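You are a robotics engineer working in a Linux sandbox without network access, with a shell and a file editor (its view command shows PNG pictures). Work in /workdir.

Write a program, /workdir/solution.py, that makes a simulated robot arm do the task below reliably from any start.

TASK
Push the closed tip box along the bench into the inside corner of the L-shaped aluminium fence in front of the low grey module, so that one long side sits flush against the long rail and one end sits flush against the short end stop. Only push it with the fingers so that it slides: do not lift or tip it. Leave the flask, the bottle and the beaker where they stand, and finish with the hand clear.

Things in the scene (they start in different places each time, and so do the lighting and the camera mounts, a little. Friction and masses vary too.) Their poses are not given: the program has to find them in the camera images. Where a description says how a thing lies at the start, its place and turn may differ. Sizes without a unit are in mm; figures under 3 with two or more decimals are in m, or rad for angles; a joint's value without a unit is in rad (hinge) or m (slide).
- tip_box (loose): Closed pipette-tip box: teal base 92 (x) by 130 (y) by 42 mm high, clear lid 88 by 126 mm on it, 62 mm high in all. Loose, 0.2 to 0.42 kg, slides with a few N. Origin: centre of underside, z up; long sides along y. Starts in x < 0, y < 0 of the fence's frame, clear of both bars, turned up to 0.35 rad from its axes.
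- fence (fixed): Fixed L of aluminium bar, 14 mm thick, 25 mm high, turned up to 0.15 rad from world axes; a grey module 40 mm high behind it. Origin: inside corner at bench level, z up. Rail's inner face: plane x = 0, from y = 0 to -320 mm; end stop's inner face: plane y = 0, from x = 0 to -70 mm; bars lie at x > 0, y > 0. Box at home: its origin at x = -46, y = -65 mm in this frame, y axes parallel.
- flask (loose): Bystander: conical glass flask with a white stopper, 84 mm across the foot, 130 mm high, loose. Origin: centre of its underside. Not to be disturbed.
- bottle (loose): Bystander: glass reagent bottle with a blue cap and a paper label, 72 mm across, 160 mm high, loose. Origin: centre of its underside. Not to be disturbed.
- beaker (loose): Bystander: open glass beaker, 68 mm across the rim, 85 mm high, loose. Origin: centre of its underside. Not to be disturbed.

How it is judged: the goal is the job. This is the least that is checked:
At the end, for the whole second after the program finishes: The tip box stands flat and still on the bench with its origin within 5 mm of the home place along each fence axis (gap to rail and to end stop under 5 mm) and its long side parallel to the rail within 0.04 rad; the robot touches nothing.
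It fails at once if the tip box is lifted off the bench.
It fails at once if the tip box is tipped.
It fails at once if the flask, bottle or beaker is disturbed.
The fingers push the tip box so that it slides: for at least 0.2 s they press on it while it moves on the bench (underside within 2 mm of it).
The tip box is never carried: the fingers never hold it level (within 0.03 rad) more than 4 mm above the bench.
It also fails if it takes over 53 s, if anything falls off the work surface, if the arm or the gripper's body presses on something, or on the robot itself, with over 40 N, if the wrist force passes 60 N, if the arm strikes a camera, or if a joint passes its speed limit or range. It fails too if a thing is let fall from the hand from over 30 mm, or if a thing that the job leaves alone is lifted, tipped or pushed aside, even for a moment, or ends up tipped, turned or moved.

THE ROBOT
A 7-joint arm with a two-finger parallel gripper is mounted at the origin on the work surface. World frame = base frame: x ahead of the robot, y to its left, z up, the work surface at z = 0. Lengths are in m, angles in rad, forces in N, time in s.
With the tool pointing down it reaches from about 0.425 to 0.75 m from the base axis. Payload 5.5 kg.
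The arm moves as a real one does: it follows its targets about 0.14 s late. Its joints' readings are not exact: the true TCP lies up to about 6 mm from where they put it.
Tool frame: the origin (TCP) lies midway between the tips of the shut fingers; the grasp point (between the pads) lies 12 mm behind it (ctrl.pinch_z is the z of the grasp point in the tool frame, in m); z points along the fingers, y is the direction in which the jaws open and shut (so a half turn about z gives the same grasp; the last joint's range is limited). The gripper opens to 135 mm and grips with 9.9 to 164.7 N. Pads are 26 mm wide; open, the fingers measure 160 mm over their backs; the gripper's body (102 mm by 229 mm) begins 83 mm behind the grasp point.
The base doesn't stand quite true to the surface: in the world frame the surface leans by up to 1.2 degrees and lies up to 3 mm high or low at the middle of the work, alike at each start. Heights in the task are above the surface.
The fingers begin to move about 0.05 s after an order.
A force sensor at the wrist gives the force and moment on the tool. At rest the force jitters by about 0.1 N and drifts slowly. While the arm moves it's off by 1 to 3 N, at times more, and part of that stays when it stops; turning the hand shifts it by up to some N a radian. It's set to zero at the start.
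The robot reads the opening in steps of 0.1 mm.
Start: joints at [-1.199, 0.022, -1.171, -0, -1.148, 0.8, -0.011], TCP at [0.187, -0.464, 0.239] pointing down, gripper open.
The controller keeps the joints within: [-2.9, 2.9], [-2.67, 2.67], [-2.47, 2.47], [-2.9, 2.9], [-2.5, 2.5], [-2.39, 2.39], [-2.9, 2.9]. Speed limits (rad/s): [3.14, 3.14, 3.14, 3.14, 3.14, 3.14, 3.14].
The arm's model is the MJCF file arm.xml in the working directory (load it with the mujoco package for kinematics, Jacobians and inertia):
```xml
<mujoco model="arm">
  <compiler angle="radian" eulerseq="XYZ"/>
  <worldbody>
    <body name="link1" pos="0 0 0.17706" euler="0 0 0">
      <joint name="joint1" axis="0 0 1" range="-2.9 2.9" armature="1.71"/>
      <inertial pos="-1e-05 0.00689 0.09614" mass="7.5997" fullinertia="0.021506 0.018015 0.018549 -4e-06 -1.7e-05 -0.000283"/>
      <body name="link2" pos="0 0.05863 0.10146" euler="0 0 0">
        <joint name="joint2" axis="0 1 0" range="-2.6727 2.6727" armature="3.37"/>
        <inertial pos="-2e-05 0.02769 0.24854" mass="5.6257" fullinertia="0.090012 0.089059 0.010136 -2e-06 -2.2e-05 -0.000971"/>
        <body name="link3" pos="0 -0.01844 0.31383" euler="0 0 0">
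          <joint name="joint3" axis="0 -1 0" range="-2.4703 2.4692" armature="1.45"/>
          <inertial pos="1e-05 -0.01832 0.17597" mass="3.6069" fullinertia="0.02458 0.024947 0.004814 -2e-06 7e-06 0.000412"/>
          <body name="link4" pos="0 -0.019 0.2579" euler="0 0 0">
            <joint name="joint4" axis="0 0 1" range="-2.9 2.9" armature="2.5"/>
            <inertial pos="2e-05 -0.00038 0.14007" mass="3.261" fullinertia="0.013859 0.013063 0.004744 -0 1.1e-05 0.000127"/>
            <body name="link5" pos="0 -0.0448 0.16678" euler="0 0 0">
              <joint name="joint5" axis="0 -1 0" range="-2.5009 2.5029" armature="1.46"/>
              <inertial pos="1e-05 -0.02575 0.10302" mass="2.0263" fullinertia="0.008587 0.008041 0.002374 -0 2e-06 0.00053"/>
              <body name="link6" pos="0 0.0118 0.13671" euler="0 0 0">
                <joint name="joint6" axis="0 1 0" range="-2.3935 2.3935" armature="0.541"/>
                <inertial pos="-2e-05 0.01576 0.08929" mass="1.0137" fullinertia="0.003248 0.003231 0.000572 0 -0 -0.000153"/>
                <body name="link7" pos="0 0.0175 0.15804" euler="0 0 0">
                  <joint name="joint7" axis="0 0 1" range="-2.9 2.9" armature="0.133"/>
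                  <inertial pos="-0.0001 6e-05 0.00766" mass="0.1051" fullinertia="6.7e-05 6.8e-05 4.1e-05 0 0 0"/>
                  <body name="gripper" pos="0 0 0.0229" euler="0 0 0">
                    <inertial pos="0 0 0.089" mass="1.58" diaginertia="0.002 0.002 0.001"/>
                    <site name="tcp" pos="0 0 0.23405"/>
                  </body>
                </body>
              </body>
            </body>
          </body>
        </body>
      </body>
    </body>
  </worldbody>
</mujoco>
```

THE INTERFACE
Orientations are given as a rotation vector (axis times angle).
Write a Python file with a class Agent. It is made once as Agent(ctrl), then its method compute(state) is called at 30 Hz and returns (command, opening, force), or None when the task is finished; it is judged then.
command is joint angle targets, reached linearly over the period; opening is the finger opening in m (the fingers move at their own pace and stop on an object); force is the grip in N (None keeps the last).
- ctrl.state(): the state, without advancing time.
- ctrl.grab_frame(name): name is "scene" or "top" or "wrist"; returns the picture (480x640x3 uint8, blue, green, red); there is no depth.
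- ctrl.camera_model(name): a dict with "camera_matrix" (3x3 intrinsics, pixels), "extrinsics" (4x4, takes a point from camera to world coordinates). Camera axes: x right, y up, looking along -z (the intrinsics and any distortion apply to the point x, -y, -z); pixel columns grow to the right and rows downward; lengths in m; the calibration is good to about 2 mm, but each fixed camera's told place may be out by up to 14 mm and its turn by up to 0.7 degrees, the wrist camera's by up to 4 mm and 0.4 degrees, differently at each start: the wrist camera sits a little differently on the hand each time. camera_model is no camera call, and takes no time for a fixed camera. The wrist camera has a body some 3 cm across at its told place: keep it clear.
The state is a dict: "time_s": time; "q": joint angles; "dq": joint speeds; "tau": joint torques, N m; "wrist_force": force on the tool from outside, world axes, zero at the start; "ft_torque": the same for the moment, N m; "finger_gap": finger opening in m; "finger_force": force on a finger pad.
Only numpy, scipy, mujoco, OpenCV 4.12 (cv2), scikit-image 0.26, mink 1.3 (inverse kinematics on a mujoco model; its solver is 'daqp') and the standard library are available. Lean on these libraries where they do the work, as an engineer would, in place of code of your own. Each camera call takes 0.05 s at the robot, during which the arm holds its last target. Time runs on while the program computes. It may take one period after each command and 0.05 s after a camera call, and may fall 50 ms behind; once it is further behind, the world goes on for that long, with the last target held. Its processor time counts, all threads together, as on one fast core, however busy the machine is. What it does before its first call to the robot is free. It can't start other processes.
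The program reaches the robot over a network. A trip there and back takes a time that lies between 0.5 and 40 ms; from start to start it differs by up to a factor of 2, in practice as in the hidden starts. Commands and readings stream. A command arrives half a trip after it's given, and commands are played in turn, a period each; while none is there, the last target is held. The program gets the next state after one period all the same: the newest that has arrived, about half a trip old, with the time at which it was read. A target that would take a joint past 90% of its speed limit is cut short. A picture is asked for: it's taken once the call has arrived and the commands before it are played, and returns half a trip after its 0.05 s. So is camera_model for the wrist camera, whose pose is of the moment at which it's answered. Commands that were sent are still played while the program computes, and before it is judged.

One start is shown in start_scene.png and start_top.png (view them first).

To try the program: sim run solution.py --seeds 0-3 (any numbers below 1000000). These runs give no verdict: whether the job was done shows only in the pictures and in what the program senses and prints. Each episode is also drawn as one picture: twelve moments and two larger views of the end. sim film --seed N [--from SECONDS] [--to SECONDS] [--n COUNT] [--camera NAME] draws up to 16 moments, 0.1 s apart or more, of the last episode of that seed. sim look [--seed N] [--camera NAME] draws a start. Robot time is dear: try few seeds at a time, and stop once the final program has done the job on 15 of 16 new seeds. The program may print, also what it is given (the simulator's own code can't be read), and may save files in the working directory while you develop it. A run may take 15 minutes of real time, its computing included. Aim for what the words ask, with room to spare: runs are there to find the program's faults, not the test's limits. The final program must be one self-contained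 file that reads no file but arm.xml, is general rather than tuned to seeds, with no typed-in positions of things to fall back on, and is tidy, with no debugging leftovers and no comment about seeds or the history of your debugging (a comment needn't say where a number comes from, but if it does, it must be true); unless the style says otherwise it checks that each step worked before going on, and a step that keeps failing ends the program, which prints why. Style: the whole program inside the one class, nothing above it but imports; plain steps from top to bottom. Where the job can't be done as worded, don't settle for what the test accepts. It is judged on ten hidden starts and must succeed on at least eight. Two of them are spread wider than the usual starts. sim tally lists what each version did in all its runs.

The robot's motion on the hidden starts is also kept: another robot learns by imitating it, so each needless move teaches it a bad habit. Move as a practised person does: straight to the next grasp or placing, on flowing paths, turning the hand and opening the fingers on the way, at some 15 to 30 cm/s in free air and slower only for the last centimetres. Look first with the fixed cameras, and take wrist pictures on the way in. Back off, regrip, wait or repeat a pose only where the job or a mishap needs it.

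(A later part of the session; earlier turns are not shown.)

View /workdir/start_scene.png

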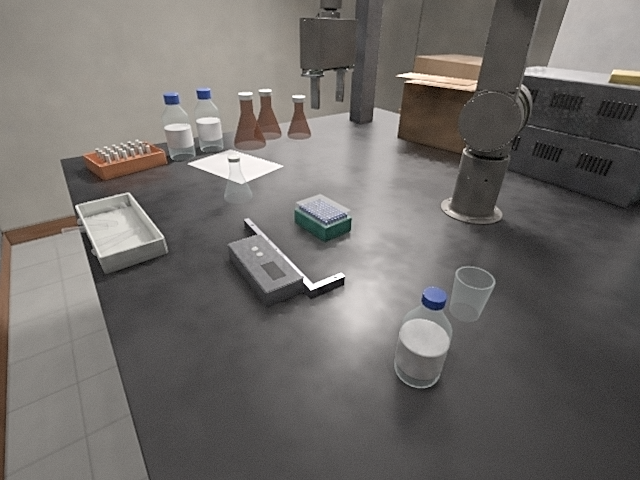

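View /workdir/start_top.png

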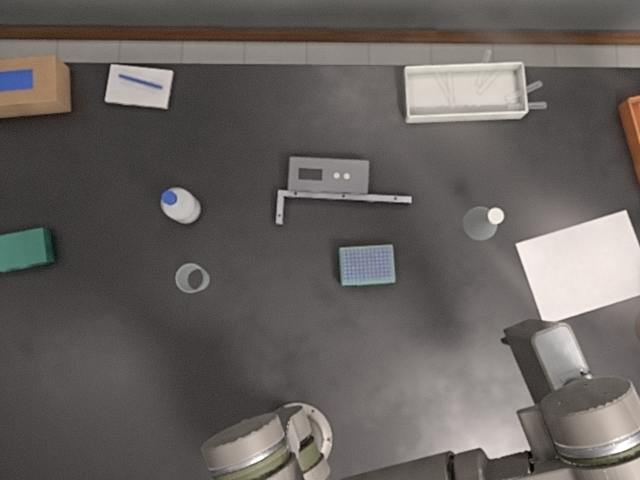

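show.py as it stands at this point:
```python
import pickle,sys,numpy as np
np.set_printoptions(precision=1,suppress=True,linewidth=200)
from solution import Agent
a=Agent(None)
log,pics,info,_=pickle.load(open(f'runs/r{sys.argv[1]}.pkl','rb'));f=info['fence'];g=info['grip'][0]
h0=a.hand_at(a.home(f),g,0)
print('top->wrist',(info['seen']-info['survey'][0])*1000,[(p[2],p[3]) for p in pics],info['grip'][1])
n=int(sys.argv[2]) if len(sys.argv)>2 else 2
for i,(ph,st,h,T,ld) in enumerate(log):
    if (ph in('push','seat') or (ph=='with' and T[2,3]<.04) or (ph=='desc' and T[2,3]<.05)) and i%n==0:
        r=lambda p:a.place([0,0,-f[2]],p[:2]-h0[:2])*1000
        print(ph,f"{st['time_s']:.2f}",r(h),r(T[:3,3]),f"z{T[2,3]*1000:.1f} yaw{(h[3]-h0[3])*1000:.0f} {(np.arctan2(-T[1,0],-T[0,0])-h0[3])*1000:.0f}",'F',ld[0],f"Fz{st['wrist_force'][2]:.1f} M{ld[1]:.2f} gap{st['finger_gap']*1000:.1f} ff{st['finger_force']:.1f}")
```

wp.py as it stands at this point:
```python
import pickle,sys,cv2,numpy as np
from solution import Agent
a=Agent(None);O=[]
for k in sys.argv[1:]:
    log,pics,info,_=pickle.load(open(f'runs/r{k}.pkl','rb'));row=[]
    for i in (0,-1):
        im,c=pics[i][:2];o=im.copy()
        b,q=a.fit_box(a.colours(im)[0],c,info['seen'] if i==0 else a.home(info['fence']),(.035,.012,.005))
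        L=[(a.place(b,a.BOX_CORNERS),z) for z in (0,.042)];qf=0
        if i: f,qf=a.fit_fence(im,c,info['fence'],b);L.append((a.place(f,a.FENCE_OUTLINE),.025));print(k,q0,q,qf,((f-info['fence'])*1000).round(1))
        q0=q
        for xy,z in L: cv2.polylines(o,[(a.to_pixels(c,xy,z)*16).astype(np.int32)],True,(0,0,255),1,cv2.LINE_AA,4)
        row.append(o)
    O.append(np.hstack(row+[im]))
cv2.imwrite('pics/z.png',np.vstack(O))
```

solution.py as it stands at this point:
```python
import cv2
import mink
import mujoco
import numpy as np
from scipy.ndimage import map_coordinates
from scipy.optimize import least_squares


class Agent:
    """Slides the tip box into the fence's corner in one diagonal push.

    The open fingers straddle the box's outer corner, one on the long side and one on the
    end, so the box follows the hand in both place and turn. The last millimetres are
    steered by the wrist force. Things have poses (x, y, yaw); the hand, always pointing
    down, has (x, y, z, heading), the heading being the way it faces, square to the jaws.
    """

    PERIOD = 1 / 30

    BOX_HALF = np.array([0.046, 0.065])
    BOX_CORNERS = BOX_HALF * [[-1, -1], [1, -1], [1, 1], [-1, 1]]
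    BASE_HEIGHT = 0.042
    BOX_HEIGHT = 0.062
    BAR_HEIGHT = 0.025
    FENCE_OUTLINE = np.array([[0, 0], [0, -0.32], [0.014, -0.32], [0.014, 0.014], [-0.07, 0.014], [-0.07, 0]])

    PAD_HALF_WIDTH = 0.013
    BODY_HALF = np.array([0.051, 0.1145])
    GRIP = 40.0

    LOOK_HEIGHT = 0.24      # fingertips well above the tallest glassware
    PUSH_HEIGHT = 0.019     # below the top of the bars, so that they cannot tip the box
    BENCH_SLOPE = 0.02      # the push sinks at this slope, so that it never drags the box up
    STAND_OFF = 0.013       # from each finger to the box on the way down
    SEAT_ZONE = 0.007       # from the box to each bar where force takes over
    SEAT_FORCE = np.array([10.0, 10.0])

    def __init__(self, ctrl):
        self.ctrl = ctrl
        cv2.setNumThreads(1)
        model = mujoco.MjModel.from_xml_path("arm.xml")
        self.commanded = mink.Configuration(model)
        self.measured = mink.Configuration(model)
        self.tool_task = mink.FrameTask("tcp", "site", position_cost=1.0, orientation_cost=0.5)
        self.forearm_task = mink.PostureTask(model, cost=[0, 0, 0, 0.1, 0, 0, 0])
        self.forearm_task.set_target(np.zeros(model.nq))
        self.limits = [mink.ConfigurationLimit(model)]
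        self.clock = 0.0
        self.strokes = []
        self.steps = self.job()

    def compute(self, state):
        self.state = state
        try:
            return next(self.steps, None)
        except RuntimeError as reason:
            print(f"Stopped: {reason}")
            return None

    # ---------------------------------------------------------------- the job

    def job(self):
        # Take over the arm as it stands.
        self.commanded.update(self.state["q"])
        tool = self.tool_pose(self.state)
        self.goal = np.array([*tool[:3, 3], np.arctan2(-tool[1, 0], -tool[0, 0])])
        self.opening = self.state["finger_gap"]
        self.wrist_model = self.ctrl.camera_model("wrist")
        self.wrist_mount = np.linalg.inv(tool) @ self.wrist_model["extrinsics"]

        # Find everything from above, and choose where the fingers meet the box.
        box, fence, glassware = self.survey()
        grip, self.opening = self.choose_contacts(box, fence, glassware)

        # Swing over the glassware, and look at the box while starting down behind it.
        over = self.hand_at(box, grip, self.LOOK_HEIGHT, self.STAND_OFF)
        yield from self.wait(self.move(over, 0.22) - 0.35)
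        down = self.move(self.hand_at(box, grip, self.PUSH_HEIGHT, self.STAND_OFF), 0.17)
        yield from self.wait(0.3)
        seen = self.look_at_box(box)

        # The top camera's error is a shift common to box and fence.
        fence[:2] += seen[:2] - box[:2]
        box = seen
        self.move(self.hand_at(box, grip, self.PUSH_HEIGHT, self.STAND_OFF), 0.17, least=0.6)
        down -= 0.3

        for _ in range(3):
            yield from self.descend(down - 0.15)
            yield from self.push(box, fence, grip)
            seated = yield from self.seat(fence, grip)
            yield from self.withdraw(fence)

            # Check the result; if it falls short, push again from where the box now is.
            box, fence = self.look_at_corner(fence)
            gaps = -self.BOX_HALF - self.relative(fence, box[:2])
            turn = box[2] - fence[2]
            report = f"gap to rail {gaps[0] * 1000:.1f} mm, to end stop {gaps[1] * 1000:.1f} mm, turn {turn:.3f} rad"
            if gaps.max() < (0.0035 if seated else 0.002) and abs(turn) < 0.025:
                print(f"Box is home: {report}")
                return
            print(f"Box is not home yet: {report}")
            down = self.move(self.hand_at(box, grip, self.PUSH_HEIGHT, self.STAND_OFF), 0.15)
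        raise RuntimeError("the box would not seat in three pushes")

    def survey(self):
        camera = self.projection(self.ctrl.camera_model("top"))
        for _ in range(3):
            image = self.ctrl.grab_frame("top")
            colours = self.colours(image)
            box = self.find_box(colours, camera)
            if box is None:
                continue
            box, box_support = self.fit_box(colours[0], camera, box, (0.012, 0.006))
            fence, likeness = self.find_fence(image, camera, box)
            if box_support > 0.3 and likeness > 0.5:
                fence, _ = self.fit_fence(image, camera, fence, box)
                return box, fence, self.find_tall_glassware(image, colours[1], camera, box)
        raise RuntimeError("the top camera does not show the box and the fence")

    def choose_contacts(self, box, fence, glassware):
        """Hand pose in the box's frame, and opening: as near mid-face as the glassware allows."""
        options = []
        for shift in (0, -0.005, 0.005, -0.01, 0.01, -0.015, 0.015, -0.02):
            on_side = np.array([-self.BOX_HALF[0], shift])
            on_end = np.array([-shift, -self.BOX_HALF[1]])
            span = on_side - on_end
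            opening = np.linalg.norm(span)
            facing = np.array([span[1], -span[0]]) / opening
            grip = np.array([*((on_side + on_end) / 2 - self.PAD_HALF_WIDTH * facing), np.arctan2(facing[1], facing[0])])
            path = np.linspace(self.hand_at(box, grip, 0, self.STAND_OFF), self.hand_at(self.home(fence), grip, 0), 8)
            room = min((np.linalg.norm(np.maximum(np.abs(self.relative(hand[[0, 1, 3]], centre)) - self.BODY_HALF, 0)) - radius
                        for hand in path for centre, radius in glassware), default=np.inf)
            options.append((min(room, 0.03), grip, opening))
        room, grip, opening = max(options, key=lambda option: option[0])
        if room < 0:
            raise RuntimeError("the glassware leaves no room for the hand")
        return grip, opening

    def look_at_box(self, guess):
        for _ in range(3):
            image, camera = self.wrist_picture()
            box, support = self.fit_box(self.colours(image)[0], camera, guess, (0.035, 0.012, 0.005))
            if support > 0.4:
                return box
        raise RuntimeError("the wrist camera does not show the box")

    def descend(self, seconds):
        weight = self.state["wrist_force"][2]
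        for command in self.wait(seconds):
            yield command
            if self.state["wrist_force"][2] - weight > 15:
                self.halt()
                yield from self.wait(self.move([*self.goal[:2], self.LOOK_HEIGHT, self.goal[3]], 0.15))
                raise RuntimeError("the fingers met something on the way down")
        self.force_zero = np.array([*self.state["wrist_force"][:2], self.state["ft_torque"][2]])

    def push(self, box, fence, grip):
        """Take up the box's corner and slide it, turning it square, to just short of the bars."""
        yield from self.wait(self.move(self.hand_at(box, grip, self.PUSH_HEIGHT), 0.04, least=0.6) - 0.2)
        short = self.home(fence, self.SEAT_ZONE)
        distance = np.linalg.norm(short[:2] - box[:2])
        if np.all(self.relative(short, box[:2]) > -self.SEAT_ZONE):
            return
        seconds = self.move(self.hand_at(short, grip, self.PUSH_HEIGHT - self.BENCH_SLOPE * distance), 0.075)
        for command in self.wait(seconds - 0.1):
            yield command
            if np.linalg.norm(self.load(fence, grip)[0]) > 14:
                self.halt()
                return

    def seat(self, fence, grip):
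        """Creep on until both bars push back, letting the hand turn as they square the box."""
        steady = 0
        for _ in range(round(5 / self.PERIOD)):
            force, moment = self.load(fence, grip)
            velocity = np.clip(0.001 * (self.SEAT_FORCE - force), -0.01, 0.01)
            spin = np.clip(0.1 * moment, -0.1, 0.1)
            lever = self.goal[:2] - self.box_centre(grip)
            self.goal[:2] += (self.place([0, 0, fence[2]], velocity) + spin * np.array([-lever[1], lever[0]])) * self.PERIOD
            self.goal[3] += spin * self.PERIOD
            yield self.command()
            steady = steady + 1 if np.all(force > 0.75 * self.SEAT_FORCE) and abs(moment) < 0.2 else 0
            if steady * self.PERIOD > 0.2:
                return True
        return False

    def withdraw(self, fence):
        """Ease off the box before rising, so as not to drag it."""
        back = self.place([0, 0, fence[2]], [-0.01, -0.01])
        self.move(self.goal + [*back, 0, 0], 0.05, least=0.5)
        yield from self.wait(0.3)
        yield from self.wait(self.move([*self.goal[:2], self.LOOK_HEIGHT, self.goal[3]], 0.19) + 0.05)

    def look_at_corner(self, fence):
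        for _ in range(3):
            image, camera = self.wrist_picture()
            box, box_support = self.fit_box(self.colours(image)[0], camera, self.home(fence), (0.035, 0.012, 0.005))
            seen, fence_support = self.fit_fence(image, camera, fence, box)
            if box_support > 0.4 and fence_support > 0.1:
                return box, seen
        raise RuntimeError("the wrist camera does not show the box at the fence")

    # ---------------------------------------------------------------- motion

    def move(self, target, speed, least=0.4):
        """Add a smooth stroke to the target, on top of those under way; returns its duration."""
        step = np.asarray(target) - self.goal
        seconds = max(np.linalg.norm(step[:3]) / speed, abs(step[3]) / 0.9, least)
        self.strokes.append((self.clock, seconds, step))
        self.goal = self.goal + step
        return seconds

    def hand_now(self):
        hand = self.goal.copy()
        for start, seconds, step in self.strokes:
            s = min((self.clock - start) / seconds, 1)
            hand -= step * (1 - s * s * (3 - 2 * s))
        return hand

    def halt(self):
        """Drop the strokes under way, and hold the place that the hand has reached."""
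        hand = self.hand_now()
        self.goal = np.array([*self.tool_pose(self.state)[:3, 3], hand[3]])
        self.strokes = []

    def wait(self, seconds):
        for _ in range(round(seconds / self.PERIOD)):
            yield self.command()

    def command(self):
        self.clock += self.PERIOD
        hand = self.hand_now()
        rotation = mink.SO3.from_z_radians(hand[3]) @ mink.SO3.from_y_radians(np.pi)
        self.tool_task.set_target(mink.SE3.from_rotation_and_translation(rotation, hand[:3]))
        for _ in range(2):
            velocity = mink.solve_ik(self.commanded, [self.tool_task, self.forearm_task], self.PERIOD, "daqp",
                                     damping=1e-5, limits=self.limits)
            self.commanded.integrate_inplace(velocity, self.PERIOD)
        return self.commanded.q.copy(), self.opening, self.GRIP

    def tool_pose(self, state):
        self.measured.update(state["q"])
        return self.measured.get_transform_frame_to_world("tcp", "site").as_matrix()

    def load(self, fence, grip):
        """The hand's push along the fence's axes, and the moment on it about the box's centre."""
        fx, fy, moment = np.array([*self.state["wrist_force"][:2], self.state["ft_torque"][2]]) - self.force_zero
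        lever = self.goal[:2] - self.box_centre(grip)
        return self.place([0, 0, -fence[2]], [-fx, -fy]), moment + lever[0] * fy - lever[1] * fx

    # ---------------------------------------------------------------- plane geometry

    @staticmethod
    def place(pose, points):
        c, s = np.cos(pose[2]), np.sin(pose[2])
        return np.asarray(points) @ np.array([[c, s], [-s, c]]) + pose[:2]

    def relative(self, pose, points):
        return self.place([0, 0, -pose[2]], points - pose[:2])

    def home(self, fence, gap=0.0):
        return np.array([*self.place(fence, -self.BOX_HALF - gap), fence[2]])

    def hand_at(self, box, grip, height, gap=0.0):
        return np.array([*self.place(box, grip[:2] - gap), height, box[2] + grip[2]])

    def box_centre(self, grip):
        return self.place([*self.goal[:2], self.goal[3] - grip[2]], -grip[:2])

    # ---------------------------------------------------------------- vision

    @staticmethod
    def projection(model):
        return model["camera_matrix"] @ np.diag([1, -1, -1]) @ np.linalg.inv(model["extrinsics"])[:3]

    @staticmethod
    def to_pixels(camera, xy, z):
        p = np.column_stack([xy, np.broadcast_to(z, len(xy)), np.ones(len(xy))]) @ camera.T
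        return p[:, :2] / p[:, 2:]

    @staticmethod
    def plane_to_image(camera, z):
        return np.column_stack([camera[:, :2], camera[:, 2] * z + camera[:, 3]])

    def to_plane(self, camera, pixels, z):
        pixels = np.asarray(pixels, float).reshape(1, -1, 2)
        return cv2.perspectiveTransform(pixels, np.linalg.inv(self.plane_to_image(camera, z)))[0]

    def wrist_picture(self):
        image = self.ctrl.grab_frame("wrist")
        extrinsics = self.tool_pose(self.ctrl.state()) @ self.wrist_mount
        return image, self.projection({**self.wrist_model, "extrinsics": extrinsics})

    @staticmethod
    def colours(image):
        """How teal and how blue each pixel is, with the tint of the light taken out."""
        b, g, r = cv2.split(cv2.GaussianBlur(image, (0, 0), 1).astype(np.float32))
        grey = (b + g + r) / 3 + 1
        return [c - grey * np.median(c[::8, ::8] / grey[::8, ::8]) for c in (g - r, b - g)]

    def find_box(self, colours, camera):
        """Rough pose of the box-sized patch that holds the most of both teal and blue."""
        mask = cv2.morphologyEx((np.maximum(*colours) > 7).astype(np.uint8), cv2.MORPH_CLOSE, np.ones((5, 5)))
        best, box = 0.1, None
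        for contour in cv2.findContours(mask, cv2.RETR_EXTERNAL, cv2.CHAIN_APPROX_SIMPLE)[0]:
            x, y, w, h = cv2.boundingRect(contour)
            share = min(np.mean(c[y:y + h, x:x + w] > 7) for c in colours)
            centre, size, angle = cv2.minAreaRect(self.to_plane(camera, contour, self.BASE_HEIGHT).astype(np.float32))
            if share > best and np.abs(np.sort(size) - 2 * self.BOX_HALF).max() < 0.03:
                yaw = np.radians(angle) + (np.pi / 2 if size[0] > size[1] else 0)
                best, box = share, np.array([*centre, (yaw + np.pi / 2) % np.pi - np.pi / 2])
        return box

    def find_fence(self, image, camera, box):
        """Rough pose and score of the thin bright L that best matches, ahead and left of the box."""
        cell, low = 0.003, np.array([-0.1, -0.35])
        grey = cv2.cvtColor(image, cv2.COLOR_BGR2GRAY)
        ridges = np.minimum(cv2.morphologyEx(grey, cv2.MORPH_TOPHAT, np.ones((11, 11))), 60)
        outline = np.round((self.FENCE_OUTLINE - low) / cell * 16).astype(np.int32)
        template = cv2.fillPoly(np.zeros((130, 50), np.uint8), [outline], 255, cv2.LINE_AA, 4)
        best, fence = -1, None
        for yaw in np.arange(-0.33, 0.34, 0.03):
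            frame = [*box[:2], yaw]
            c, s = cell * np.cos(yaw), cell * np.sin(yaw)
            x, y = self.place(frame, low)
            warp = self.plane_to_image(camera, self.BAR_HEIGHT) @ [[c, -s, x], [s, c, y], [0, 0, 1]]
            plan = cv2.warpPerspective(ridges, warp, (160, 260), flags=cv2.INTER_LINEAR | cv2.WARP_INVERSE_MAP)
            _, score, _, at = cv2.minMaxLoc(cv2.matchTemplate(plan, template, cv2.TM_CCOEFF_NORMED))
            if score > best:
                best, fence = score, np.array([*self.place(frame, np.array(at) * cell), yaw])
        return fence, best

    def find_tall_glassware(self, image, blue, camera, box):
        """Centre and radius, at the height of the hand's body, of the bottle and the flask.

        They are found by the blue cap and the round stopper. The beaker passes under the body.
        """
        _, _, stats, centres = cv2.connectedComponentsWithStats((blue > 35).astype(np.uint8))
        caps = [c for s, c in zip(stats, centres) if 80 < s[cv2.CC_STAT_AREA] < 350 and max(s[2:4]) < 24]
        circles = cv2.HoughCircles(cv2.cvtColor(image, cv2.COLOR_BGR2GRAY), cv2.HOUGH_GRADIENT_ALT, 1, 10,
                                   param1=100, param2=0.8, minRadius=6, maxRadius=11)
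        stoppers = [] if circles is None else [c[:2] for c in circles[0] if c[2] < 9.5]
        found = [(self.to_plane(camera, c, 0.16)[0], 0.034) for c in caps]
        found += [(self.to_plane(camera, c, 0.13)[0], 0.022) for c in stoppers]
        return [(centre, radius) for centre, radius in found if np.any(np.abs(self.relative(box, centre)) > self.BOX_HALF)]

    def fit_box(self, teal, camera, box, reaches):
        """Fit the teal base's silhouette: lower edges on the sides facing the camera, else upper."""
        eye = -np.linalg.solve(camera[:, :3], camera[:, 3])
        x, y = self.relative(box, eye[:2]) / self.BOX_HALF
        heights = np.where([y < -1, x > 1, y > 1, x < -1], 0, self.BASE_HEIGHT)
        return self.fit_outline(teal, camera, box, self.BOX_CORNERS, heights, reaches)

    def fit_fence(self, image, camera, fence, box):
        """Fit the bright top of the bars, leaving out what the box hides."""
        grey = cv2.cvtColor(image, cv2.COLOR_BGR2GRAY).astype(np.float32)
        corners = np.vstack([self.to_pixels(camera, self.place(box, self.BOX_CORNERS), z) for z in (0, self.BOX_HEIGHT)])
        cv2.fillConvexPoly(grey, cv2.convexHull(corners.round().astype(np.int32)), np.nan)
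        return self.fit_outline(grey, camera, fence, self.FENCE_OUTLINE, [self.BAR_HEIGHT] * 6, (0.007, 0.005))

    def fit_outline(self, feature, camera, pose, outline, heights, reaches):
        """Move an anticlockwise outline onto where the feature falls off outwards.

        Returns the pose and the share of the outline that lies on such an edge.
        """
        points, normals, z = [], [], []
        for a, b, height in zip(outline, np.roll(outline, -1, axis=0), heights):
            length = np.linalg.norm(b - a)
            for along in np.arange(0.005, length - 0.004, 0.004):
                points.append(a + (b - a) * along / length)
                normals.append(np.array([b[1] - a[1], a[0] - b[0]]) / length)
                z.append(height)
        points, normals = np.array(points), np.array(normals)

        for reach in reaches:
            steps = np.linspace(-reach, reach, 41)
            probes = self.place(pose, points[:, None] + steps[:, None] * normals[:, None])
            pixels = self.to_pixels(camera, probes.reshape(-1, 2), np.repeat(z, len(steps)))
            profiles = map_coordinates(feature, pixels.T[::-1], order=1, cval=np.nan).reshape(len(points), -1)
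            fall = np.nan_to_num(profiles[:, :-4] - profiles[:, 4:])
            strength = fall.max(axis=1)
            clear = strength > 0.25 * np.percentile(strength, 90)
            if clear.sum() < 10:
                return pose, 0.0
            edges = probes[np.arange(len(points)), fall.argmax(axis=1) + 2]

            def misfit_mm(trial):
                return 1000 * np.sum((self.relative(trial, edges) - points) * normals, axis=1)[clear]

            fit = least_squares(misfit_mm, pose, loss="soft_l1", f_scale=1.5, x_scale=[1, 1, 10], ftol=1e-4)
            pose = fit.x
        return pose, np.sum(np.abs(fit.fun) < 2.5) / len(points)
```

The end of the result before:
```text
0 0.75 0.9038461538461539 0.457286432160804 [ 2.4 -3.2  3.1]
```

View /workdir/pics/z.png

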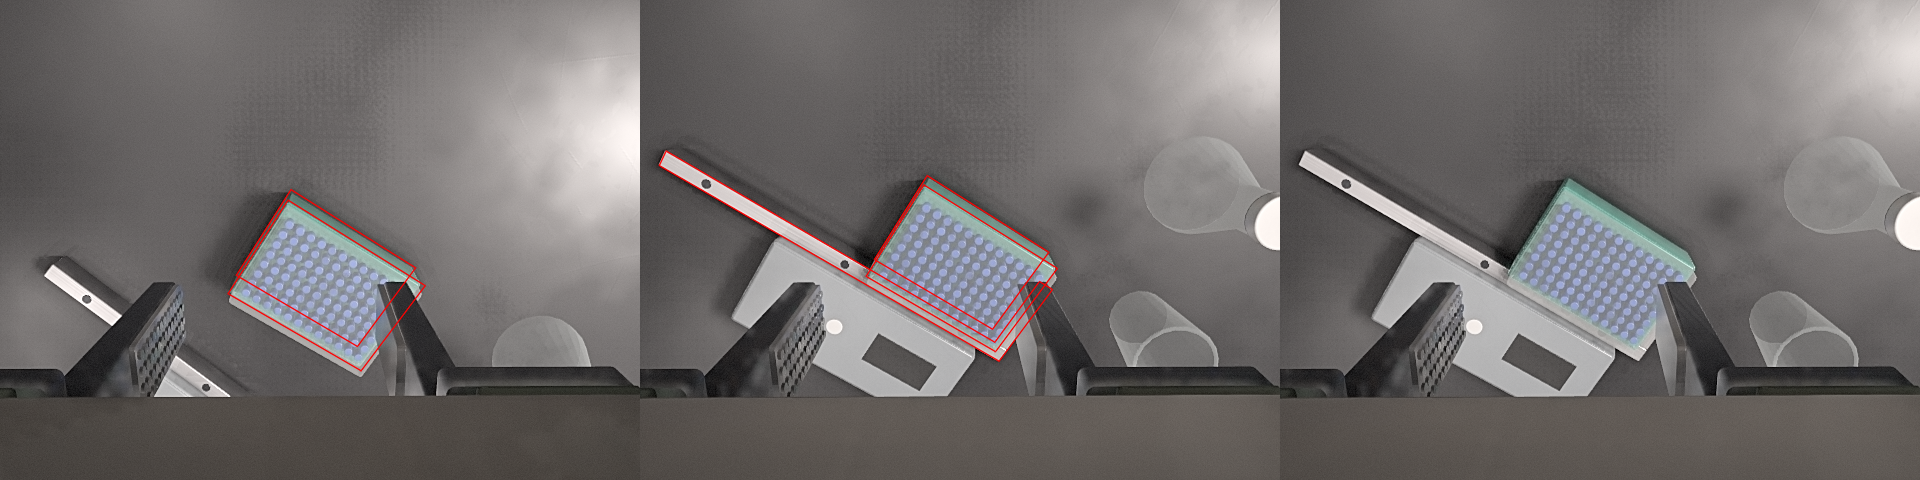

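```bash
cd /workdir; python - <<'E'
s=open('solution.py').read()
s=s.replace('''        steady = 0
''','''        pressed = 0.0
''')
s=s.replace("np.clip(0.001 * (self.SEAT_FORCE - force), -0.01, 0.01)","np.clip(0.002 * (self.SEAT_FORCE - force), -0.016, 0.016)")
s=s.replace("np.clip(0.1 * moment, -0.1, 0.1)","np.clip(0.3 * moment, -0.12, 0.12)")
s=s.replace('''            steady = steady + 1 if np.all(force > 0.75 * self.SEAT_FORCE) and abs(moment) < 0.2 else 0
            if steady * self.PERIOD > 0.2:
''','''            pressed = pressed + self.PERIOD if np.all(force > 0.7 * self.SEAT_FORCE) else 0.0
            if pressed > 0.15 and abs(moment) < 0.15:
''')
s=s.replace("SEAT_FORCE = np.array([10.0, 10.0])","SEAT_FORCE = 10.0       # against each bar")
s=s.replace("0.22) - 0.35)","0.22) - 0.55)").replace('''self.wait(0.3)
        seen''','''self.wait(0.4)
        seen''').replace("down -= 0.3","down -= 0.4").replace("distance), 0.075)","distance), 0.085)")
open('solution.py','w').write(s)
E
cat solution.py devtail.py > dev.py; sim run dev.py --seeds 1,2,7,10; python show.py 1 3;python show.py 4 3; python wp.py 1 2 3 4
```

View /workdir/pics/z.png

```text
seed 1: ran (10.1 s)
  peaks (forces smoothed over 0.04 s; joint_speed as a share of its limit): {'wrist_N': 24.21, 'joint_speed': 0.27}
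  printed:
    Box is home: gap to rail -0.0 mm, to end stop 0.5 mm, turn -0.009 rad
    log 1 t 8.65 {'start': 69, 'desc': 22, 'push': 61, 'seat': 57, 'with': 47}
seed 2: ran (18.43 s, 0.12 s of it while the program computed)
  peaks (forces smoothed over 0.04 s; joint_speed as a share of its limit): {'wrist_N': 38.77, 'joint_speed': 0.26}
  printed:
    Box is not home yet: gap to rail -0.3 mm, to end stop 10.7 mm, turn -0.000 rad
    Box is home: gap to rail 0.2 mm, to end stop 2.3 mm, turn -0.005 rad
    log 3 t 16.95 {'start': 69, 'desc': 62, 'push': 65, 'seat': 210, 'with': 92}
seed 7: ran (10.09 s, 0.05 s of it while the program computed)
  peaks (forces smoothed over 0.04 s; joint_speed as a share of its limit): {'wrist_N': 26.9, 'joint_speed': 0.24}
  printed:
    Box is home: gap to rail 0.8 mm, to end stop 3.2 mm, turn -0.014 rad
    log 1 t 8.62 {'start': 65, 'desc': 22, 'push': 51, 'seat': 68, 'with': 47}
seed 10: ran (9.26 s)
  peaks (forces smoothed over 0.04 s; joint_speed as a share of its limit): {'wrist_N': 16.52, 'joint_speed': 0.27}
  printed:
    Box is home: gap to rail -0.8 mm, to end stop 2.8 mm, turn -0.008 rad
    log 2 t 7.8 {'start': 60, 'desc': 22, 'push': 67, 'seat': 32, 'with': 47}
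seed 1 drawn, picture: /workdir/pics/film_17_1.png
seed 2 drawn, picture: /workdir/pics/film_17_2.png
seed 7 drawn, picture: /workdir/pics/film_17_7.png
seed 10 drawn, picture: /workdir/pics/film_17_10.png
4 run
top->wrist [-1.   6.1 21.9] [(2.3167, 2.3917), (8.625, 8.7083)] 0.07963039620647382
push 3.12 [-105.7  -99.2] [-106.2  -99.6] z56.6 yaw249 248 F [0. 0.] Fz-1.2 M0.00 gap79.7 ff0.0
push 3.23 [-104.6  -97.4] [-106.   -99.4] z39.6 yaw249 249 F [ 1.  -0.9] Fz-0.2 M-0.08 gap79.7 ff0.0
push 3.33 [-102.6  -94.1] [-105.6  -98.8] z27.4 yaw249 250 F [ 1.2 -1.1] Fz-0.8 M-0.11 gap79.7 ff0.0
push 3.42 [-100.3  -90.2] [-104.4  -96.8] z21.5 yaw249 253 F [ 1.4 -1.1] Fz0.0 M-0.11 gap79.7 ff0.0
push 3.52 [-98.  -86.4] [-103.7  -93.6] z18.5 yaw249 251 F [ 0.6 -1.2] Fz0.8 M-0.08 gap79.7 ff0.0
push 3.62 [-94.4 -82.1] [-103.2  -89.9] z16.0 yaw243 250 F [ 2.3 -0.8] Fz-0.6 M-0.17 gap79.7 ff0.4
push 3.73 [-89.6 -77.8] [-98.7 -86. ] z16.4 yaw230 248 F [ 1.6 -1. ] Fz-0.1 M-0.13 gap79.7 ff0.1
push 3.83 [-83.3 -72.4] [-92.5 -81.8] z17.3 yaw213 241 F [ 0.7 -1.3] Fz-0.1 M-0.08 gap79.7 ff0.1
push 3.92 [-75.6 -65.8] [-88.  -77.2] z17.9 yaw191 228 F [2.5 1. ] Fz-0.1 M-0.08 gap79.7 ff0.3
push 4.03 [-66.8 -58.3] [-81.9 -71.6] z18.1 yaw167 210 F [ 0.7 -1. ] Fz-1.5 M-0.08 gap79.7 ff0.3
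push 4.12 [-57.4 -50.2] [-74.1 -65. ] z18.1 yaw140 189 F [2.5 1.9] Fz-0.5 M-0.04 gap79.7 ff0.4
push 4.22 [-47.7 -41.9] [-65.3 -57.6] z18.0 yaw113 165 F [1.6 0.1] Fz1.0 M-0.05 gap79.7 ff0.5
push 4.33 [-38.2 -33.8] [-56.  -49.6] z17.8 yaw87 139 F [ 2.  -0.7] Fz1.5 M-0.11 gap79.7 ff0.6
push 4.42 [-29.3 -26.1] [-46.4 -41.4] z17.5 yaw62 112 F [-0.6  0.4] Fz1.9 M0.05 gap79.7 ff0.6
push 4.53 [-21.4 -19.3] [-37.  -33.4] z17.3 yaw40 86 F [ 2.9 -1.3] Fz1.1 M-0.15 gap79.7 ff0.6
push 4.62 [-14.8 -13.7] [-28.3 -25.8] z17.0 yaw22 62 F [ 2.5 -1.1] Fz0.9 M-0.14 gap79.7 ff0.6
push 4.72 [-10.   -9.6] [-20.5 -19.1] z16.8 yaw8 41 F [ 0.4 -0.5] Fz1.9 M-0.03 gap79.7 ff0.6
seat 4.83 [-6.9 -6.7] [-14.4 -13.6] z16.6 yaw-0 23 F [ 2.1 -1.2] Fz1.0 M-0.14 gap79.7 ff0.6
seat 4.92 [-5.5 -5.4] [-10.6 -10.3] z16.5 yaw-8 8 F [ 5.1 11.9] Fz6.4 M-0.33 gap79.7 ff6.2
seat 5.03 [-5.1 -5.6] [-8.9 -8.6] z16.6 yaw-20 -4 F [5.2 9.6] Fz7.5 M-0.35 gap79.7 ff5.5
seat 5.12 [-4.3 -4.6] [-6.1 -7. ] z16.5 yaw-29 -13 F [4.3 8. ] Fz5.6 M-0.33 gap79.7 ff4.9
seat 5.22 [-3.5 -4.2] [-5.8 -6.6] z16.5 yaw-37 -23 F [ 4.9 10.3] Fz6.5 M-0.33 gap79.7 ff5.8
seat 5.33 [-3.2 -4.1] [-5.5 -6.3] z16.5 yaw-49 -33 F [ 6.9 11.7] Fz7.7 M-0.42 gap79.7 ff6.4
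seat 5.42 [-2.9 -4. ] [-5.1 -6. ] z16.5 yaw-60 -42 F [ 5.8 10.8] Fz7.2 M-0.36 gap79.7 ff6.1
seat 5.53 [-2.4 -3.5] [-4.3 -5.7] z16.5 yaw-71 -53 F [5.6 9.2] Fz6.9 M-0.35 gap79.7 ff5.5
seat 5.62 [-1.4 -3.8] [-3.7 -5.5] z16.5 yaw-69 -63 F [ 5.7 12.6] Fz7.0 M0.34 gap79.7 ff6.8
seat 5.72 [-0.1 -4.7] [-3.6 -5.3] z16.5 yaw-57 -70 F [ 6.4 12.1] Fz7.4 M0.39 gap79.7 ff6.9
seat 5.83 [ 0.9 -5.8] [-3.2 -5.3] z16.5 yaw-45 -71 F [ 7.8 14.2] Fz8.9 M0.41 gap79.7 ff7.6
seat 5.92 [ 1.6 -7.2] [-2.3 -5.4] z16.5 yaw-39 -61 F [ 8.1 16.4] Fz8.8 M0.05 gap79.7 ff8.7
seat 6.03 [ 1.6 -8.1] [-1.6 -5.6] z16.5 yaw-50 -52 F [ 7.9 17.2] Fz10.0 M-0.47 gap79.8 ff9.3
seat 6.12 [ 1.7 -8.6] [-1.  -5.8] z16.5 yaw-62 -48 F [ 6.4 12.2] Fz7.2 M-0.38 gap79.8 ff6.7
seat 6.22 [ 2.4 -8. ] [-0.4 -6. ] z16.5 yaw-71 -48 F [4.9 7. ] Fz5.4 M-0.31 gap79.7 ff4.2
seat 6.33 [ 3.2 -6.6] [ 0.3 -5.9] z16.5 yaw-78 -57 F [3.8 3.6] Fz3.8 M-0.16 gap79.7 ff2.8
seat 6.42 [ 4.6 -5.6] [ 1.3 -5.7] z16.5 yaw-75 -66 F [3.9 4.5] Fz4.5 M0.16 gap79.7 ff3.4
seat 6.53 [ 5.5 -4.8] [ 1.5 -5.7] z16.3 yaw-68 -72 F [7.1 4.6] Fz6.5 M0.22 gap79.7 ff4.1
seat 6.62 [ 6.1 -4.2] [ 1.8 -5.7] z16.2 yaw-60 -72 F [9.7 6.7] Fz8.7 M0.32 gap79.7 ff5.1
seat 6.72 [ 6.3 -3.7] [ 1.8 -5.7] z16.1 yaw-52 -71 F [11.4  6.3] Fz9.7 M0.24 gap79.7 ff5.5
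seat 6.83 [ 5.8 -2.9] [ 2.  -5.7] z16.1 yaw-54 -65 F [12.3  6.1] Fz9.2 M-0.22 gap79.7 ff5.8
seat 6.92 [ 5. -2.] [ 2.1 -5.6] z16.0 yaw-65 -62 F [11.7 10.1] Fz8.1 M-0.41 gap79.7 ff6.6
seat 7.03 [ 4.2 -2.5] [ 2.  -5.4] z16.0 yaw-77 -62 F [11.4 15.9] Fz7.6 M-0.36 gap79.7 ff8.8
with 7.12 [ 3.6 -3.4] [ 2.  -5.3] z16.0 yaw-77 -69 F [12.7 18.3] Fz8.0 M0.67 gap79.7 ff10.6
with 7.22 [ 1.5 -5.5] [ 1.8 -5.3] z15.9 yaw-77 -74 F [15.9 18.7] Fz8.5 M1.04 gap79.7 ff11.6
with 7.33 [-1.4 -8.4] [ 1.7 -5.2] z15.7 yaw-77 -75 F [ 9.7 12.7] Fz13.5 M0.65 gap79.7 ff9.4
with 7.42 [ -4.1 -11.2] [ 0.9 -5.3] z15.7 yaw-77 -76 F [-0.5  5.7] Fz3.1 M0.10 gap79.7 ff3.9
with 7.53 [ -5.7 -12.8] [-0.  -5.8] z15.9 yaw-77 -77 F [ 0.  -1.4] Fz-0.6 M-0.09 gap79.7 ff0.1
with 7.62 [ -5.9 -12.9] [-3.  -8.1] z19.6 yaw-77 -75 F [ 0.8 -2.5] Fz-1.8 M-0.15 gap79.7 ff0.0
with 7.72 [ -5.9 -12.9] [ -4.2 -10.4] z28.0 yaw-77 -75 F [-0.8 -1.1] Fz-3.3 M-0.05 gap79.7 ff0.0
1 0.47115384615384615 0.8846153846153846 0.45226130653266333 [ 5.6 -6.5 -9.2]
2 0.3557692307692308 0.8653846153846154 0.44221105527638194 [3.5 1.5 5.1]
3 0.4807692307692308 0.9134615384615384 0.457286432160804 [-0.9 -7.8  0.5]
Traceback (most recent call last):
  File "/workdir/show.py", line 5, in <module>
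    log,pics,info,_=pickle.load(open(f'runs/r{sys.argv[1]}.pkl','rb'));f=info['fence'];g=info['grip'][0]
                                ~~~~^^^^^^^^^^^^^^^^^^^^^^^^^^^^^^^^^
FileNotFoundError: [Errno 2] No such file or directory: 'runs/r4.pkl'
Traceback (most recent call last):
  File "/workdir/wp.py", line 5, in <module>
    log,pics,info,_=pickle.load(open(f'runs/r{k}.pkl','rb'));row=[]
                                ~~~~^^^^^^^^^^^^^^^^^^^^^^^
FileNotFoundError: [Errno 2] No such file or directory: 'runs/r4.pkl'
```

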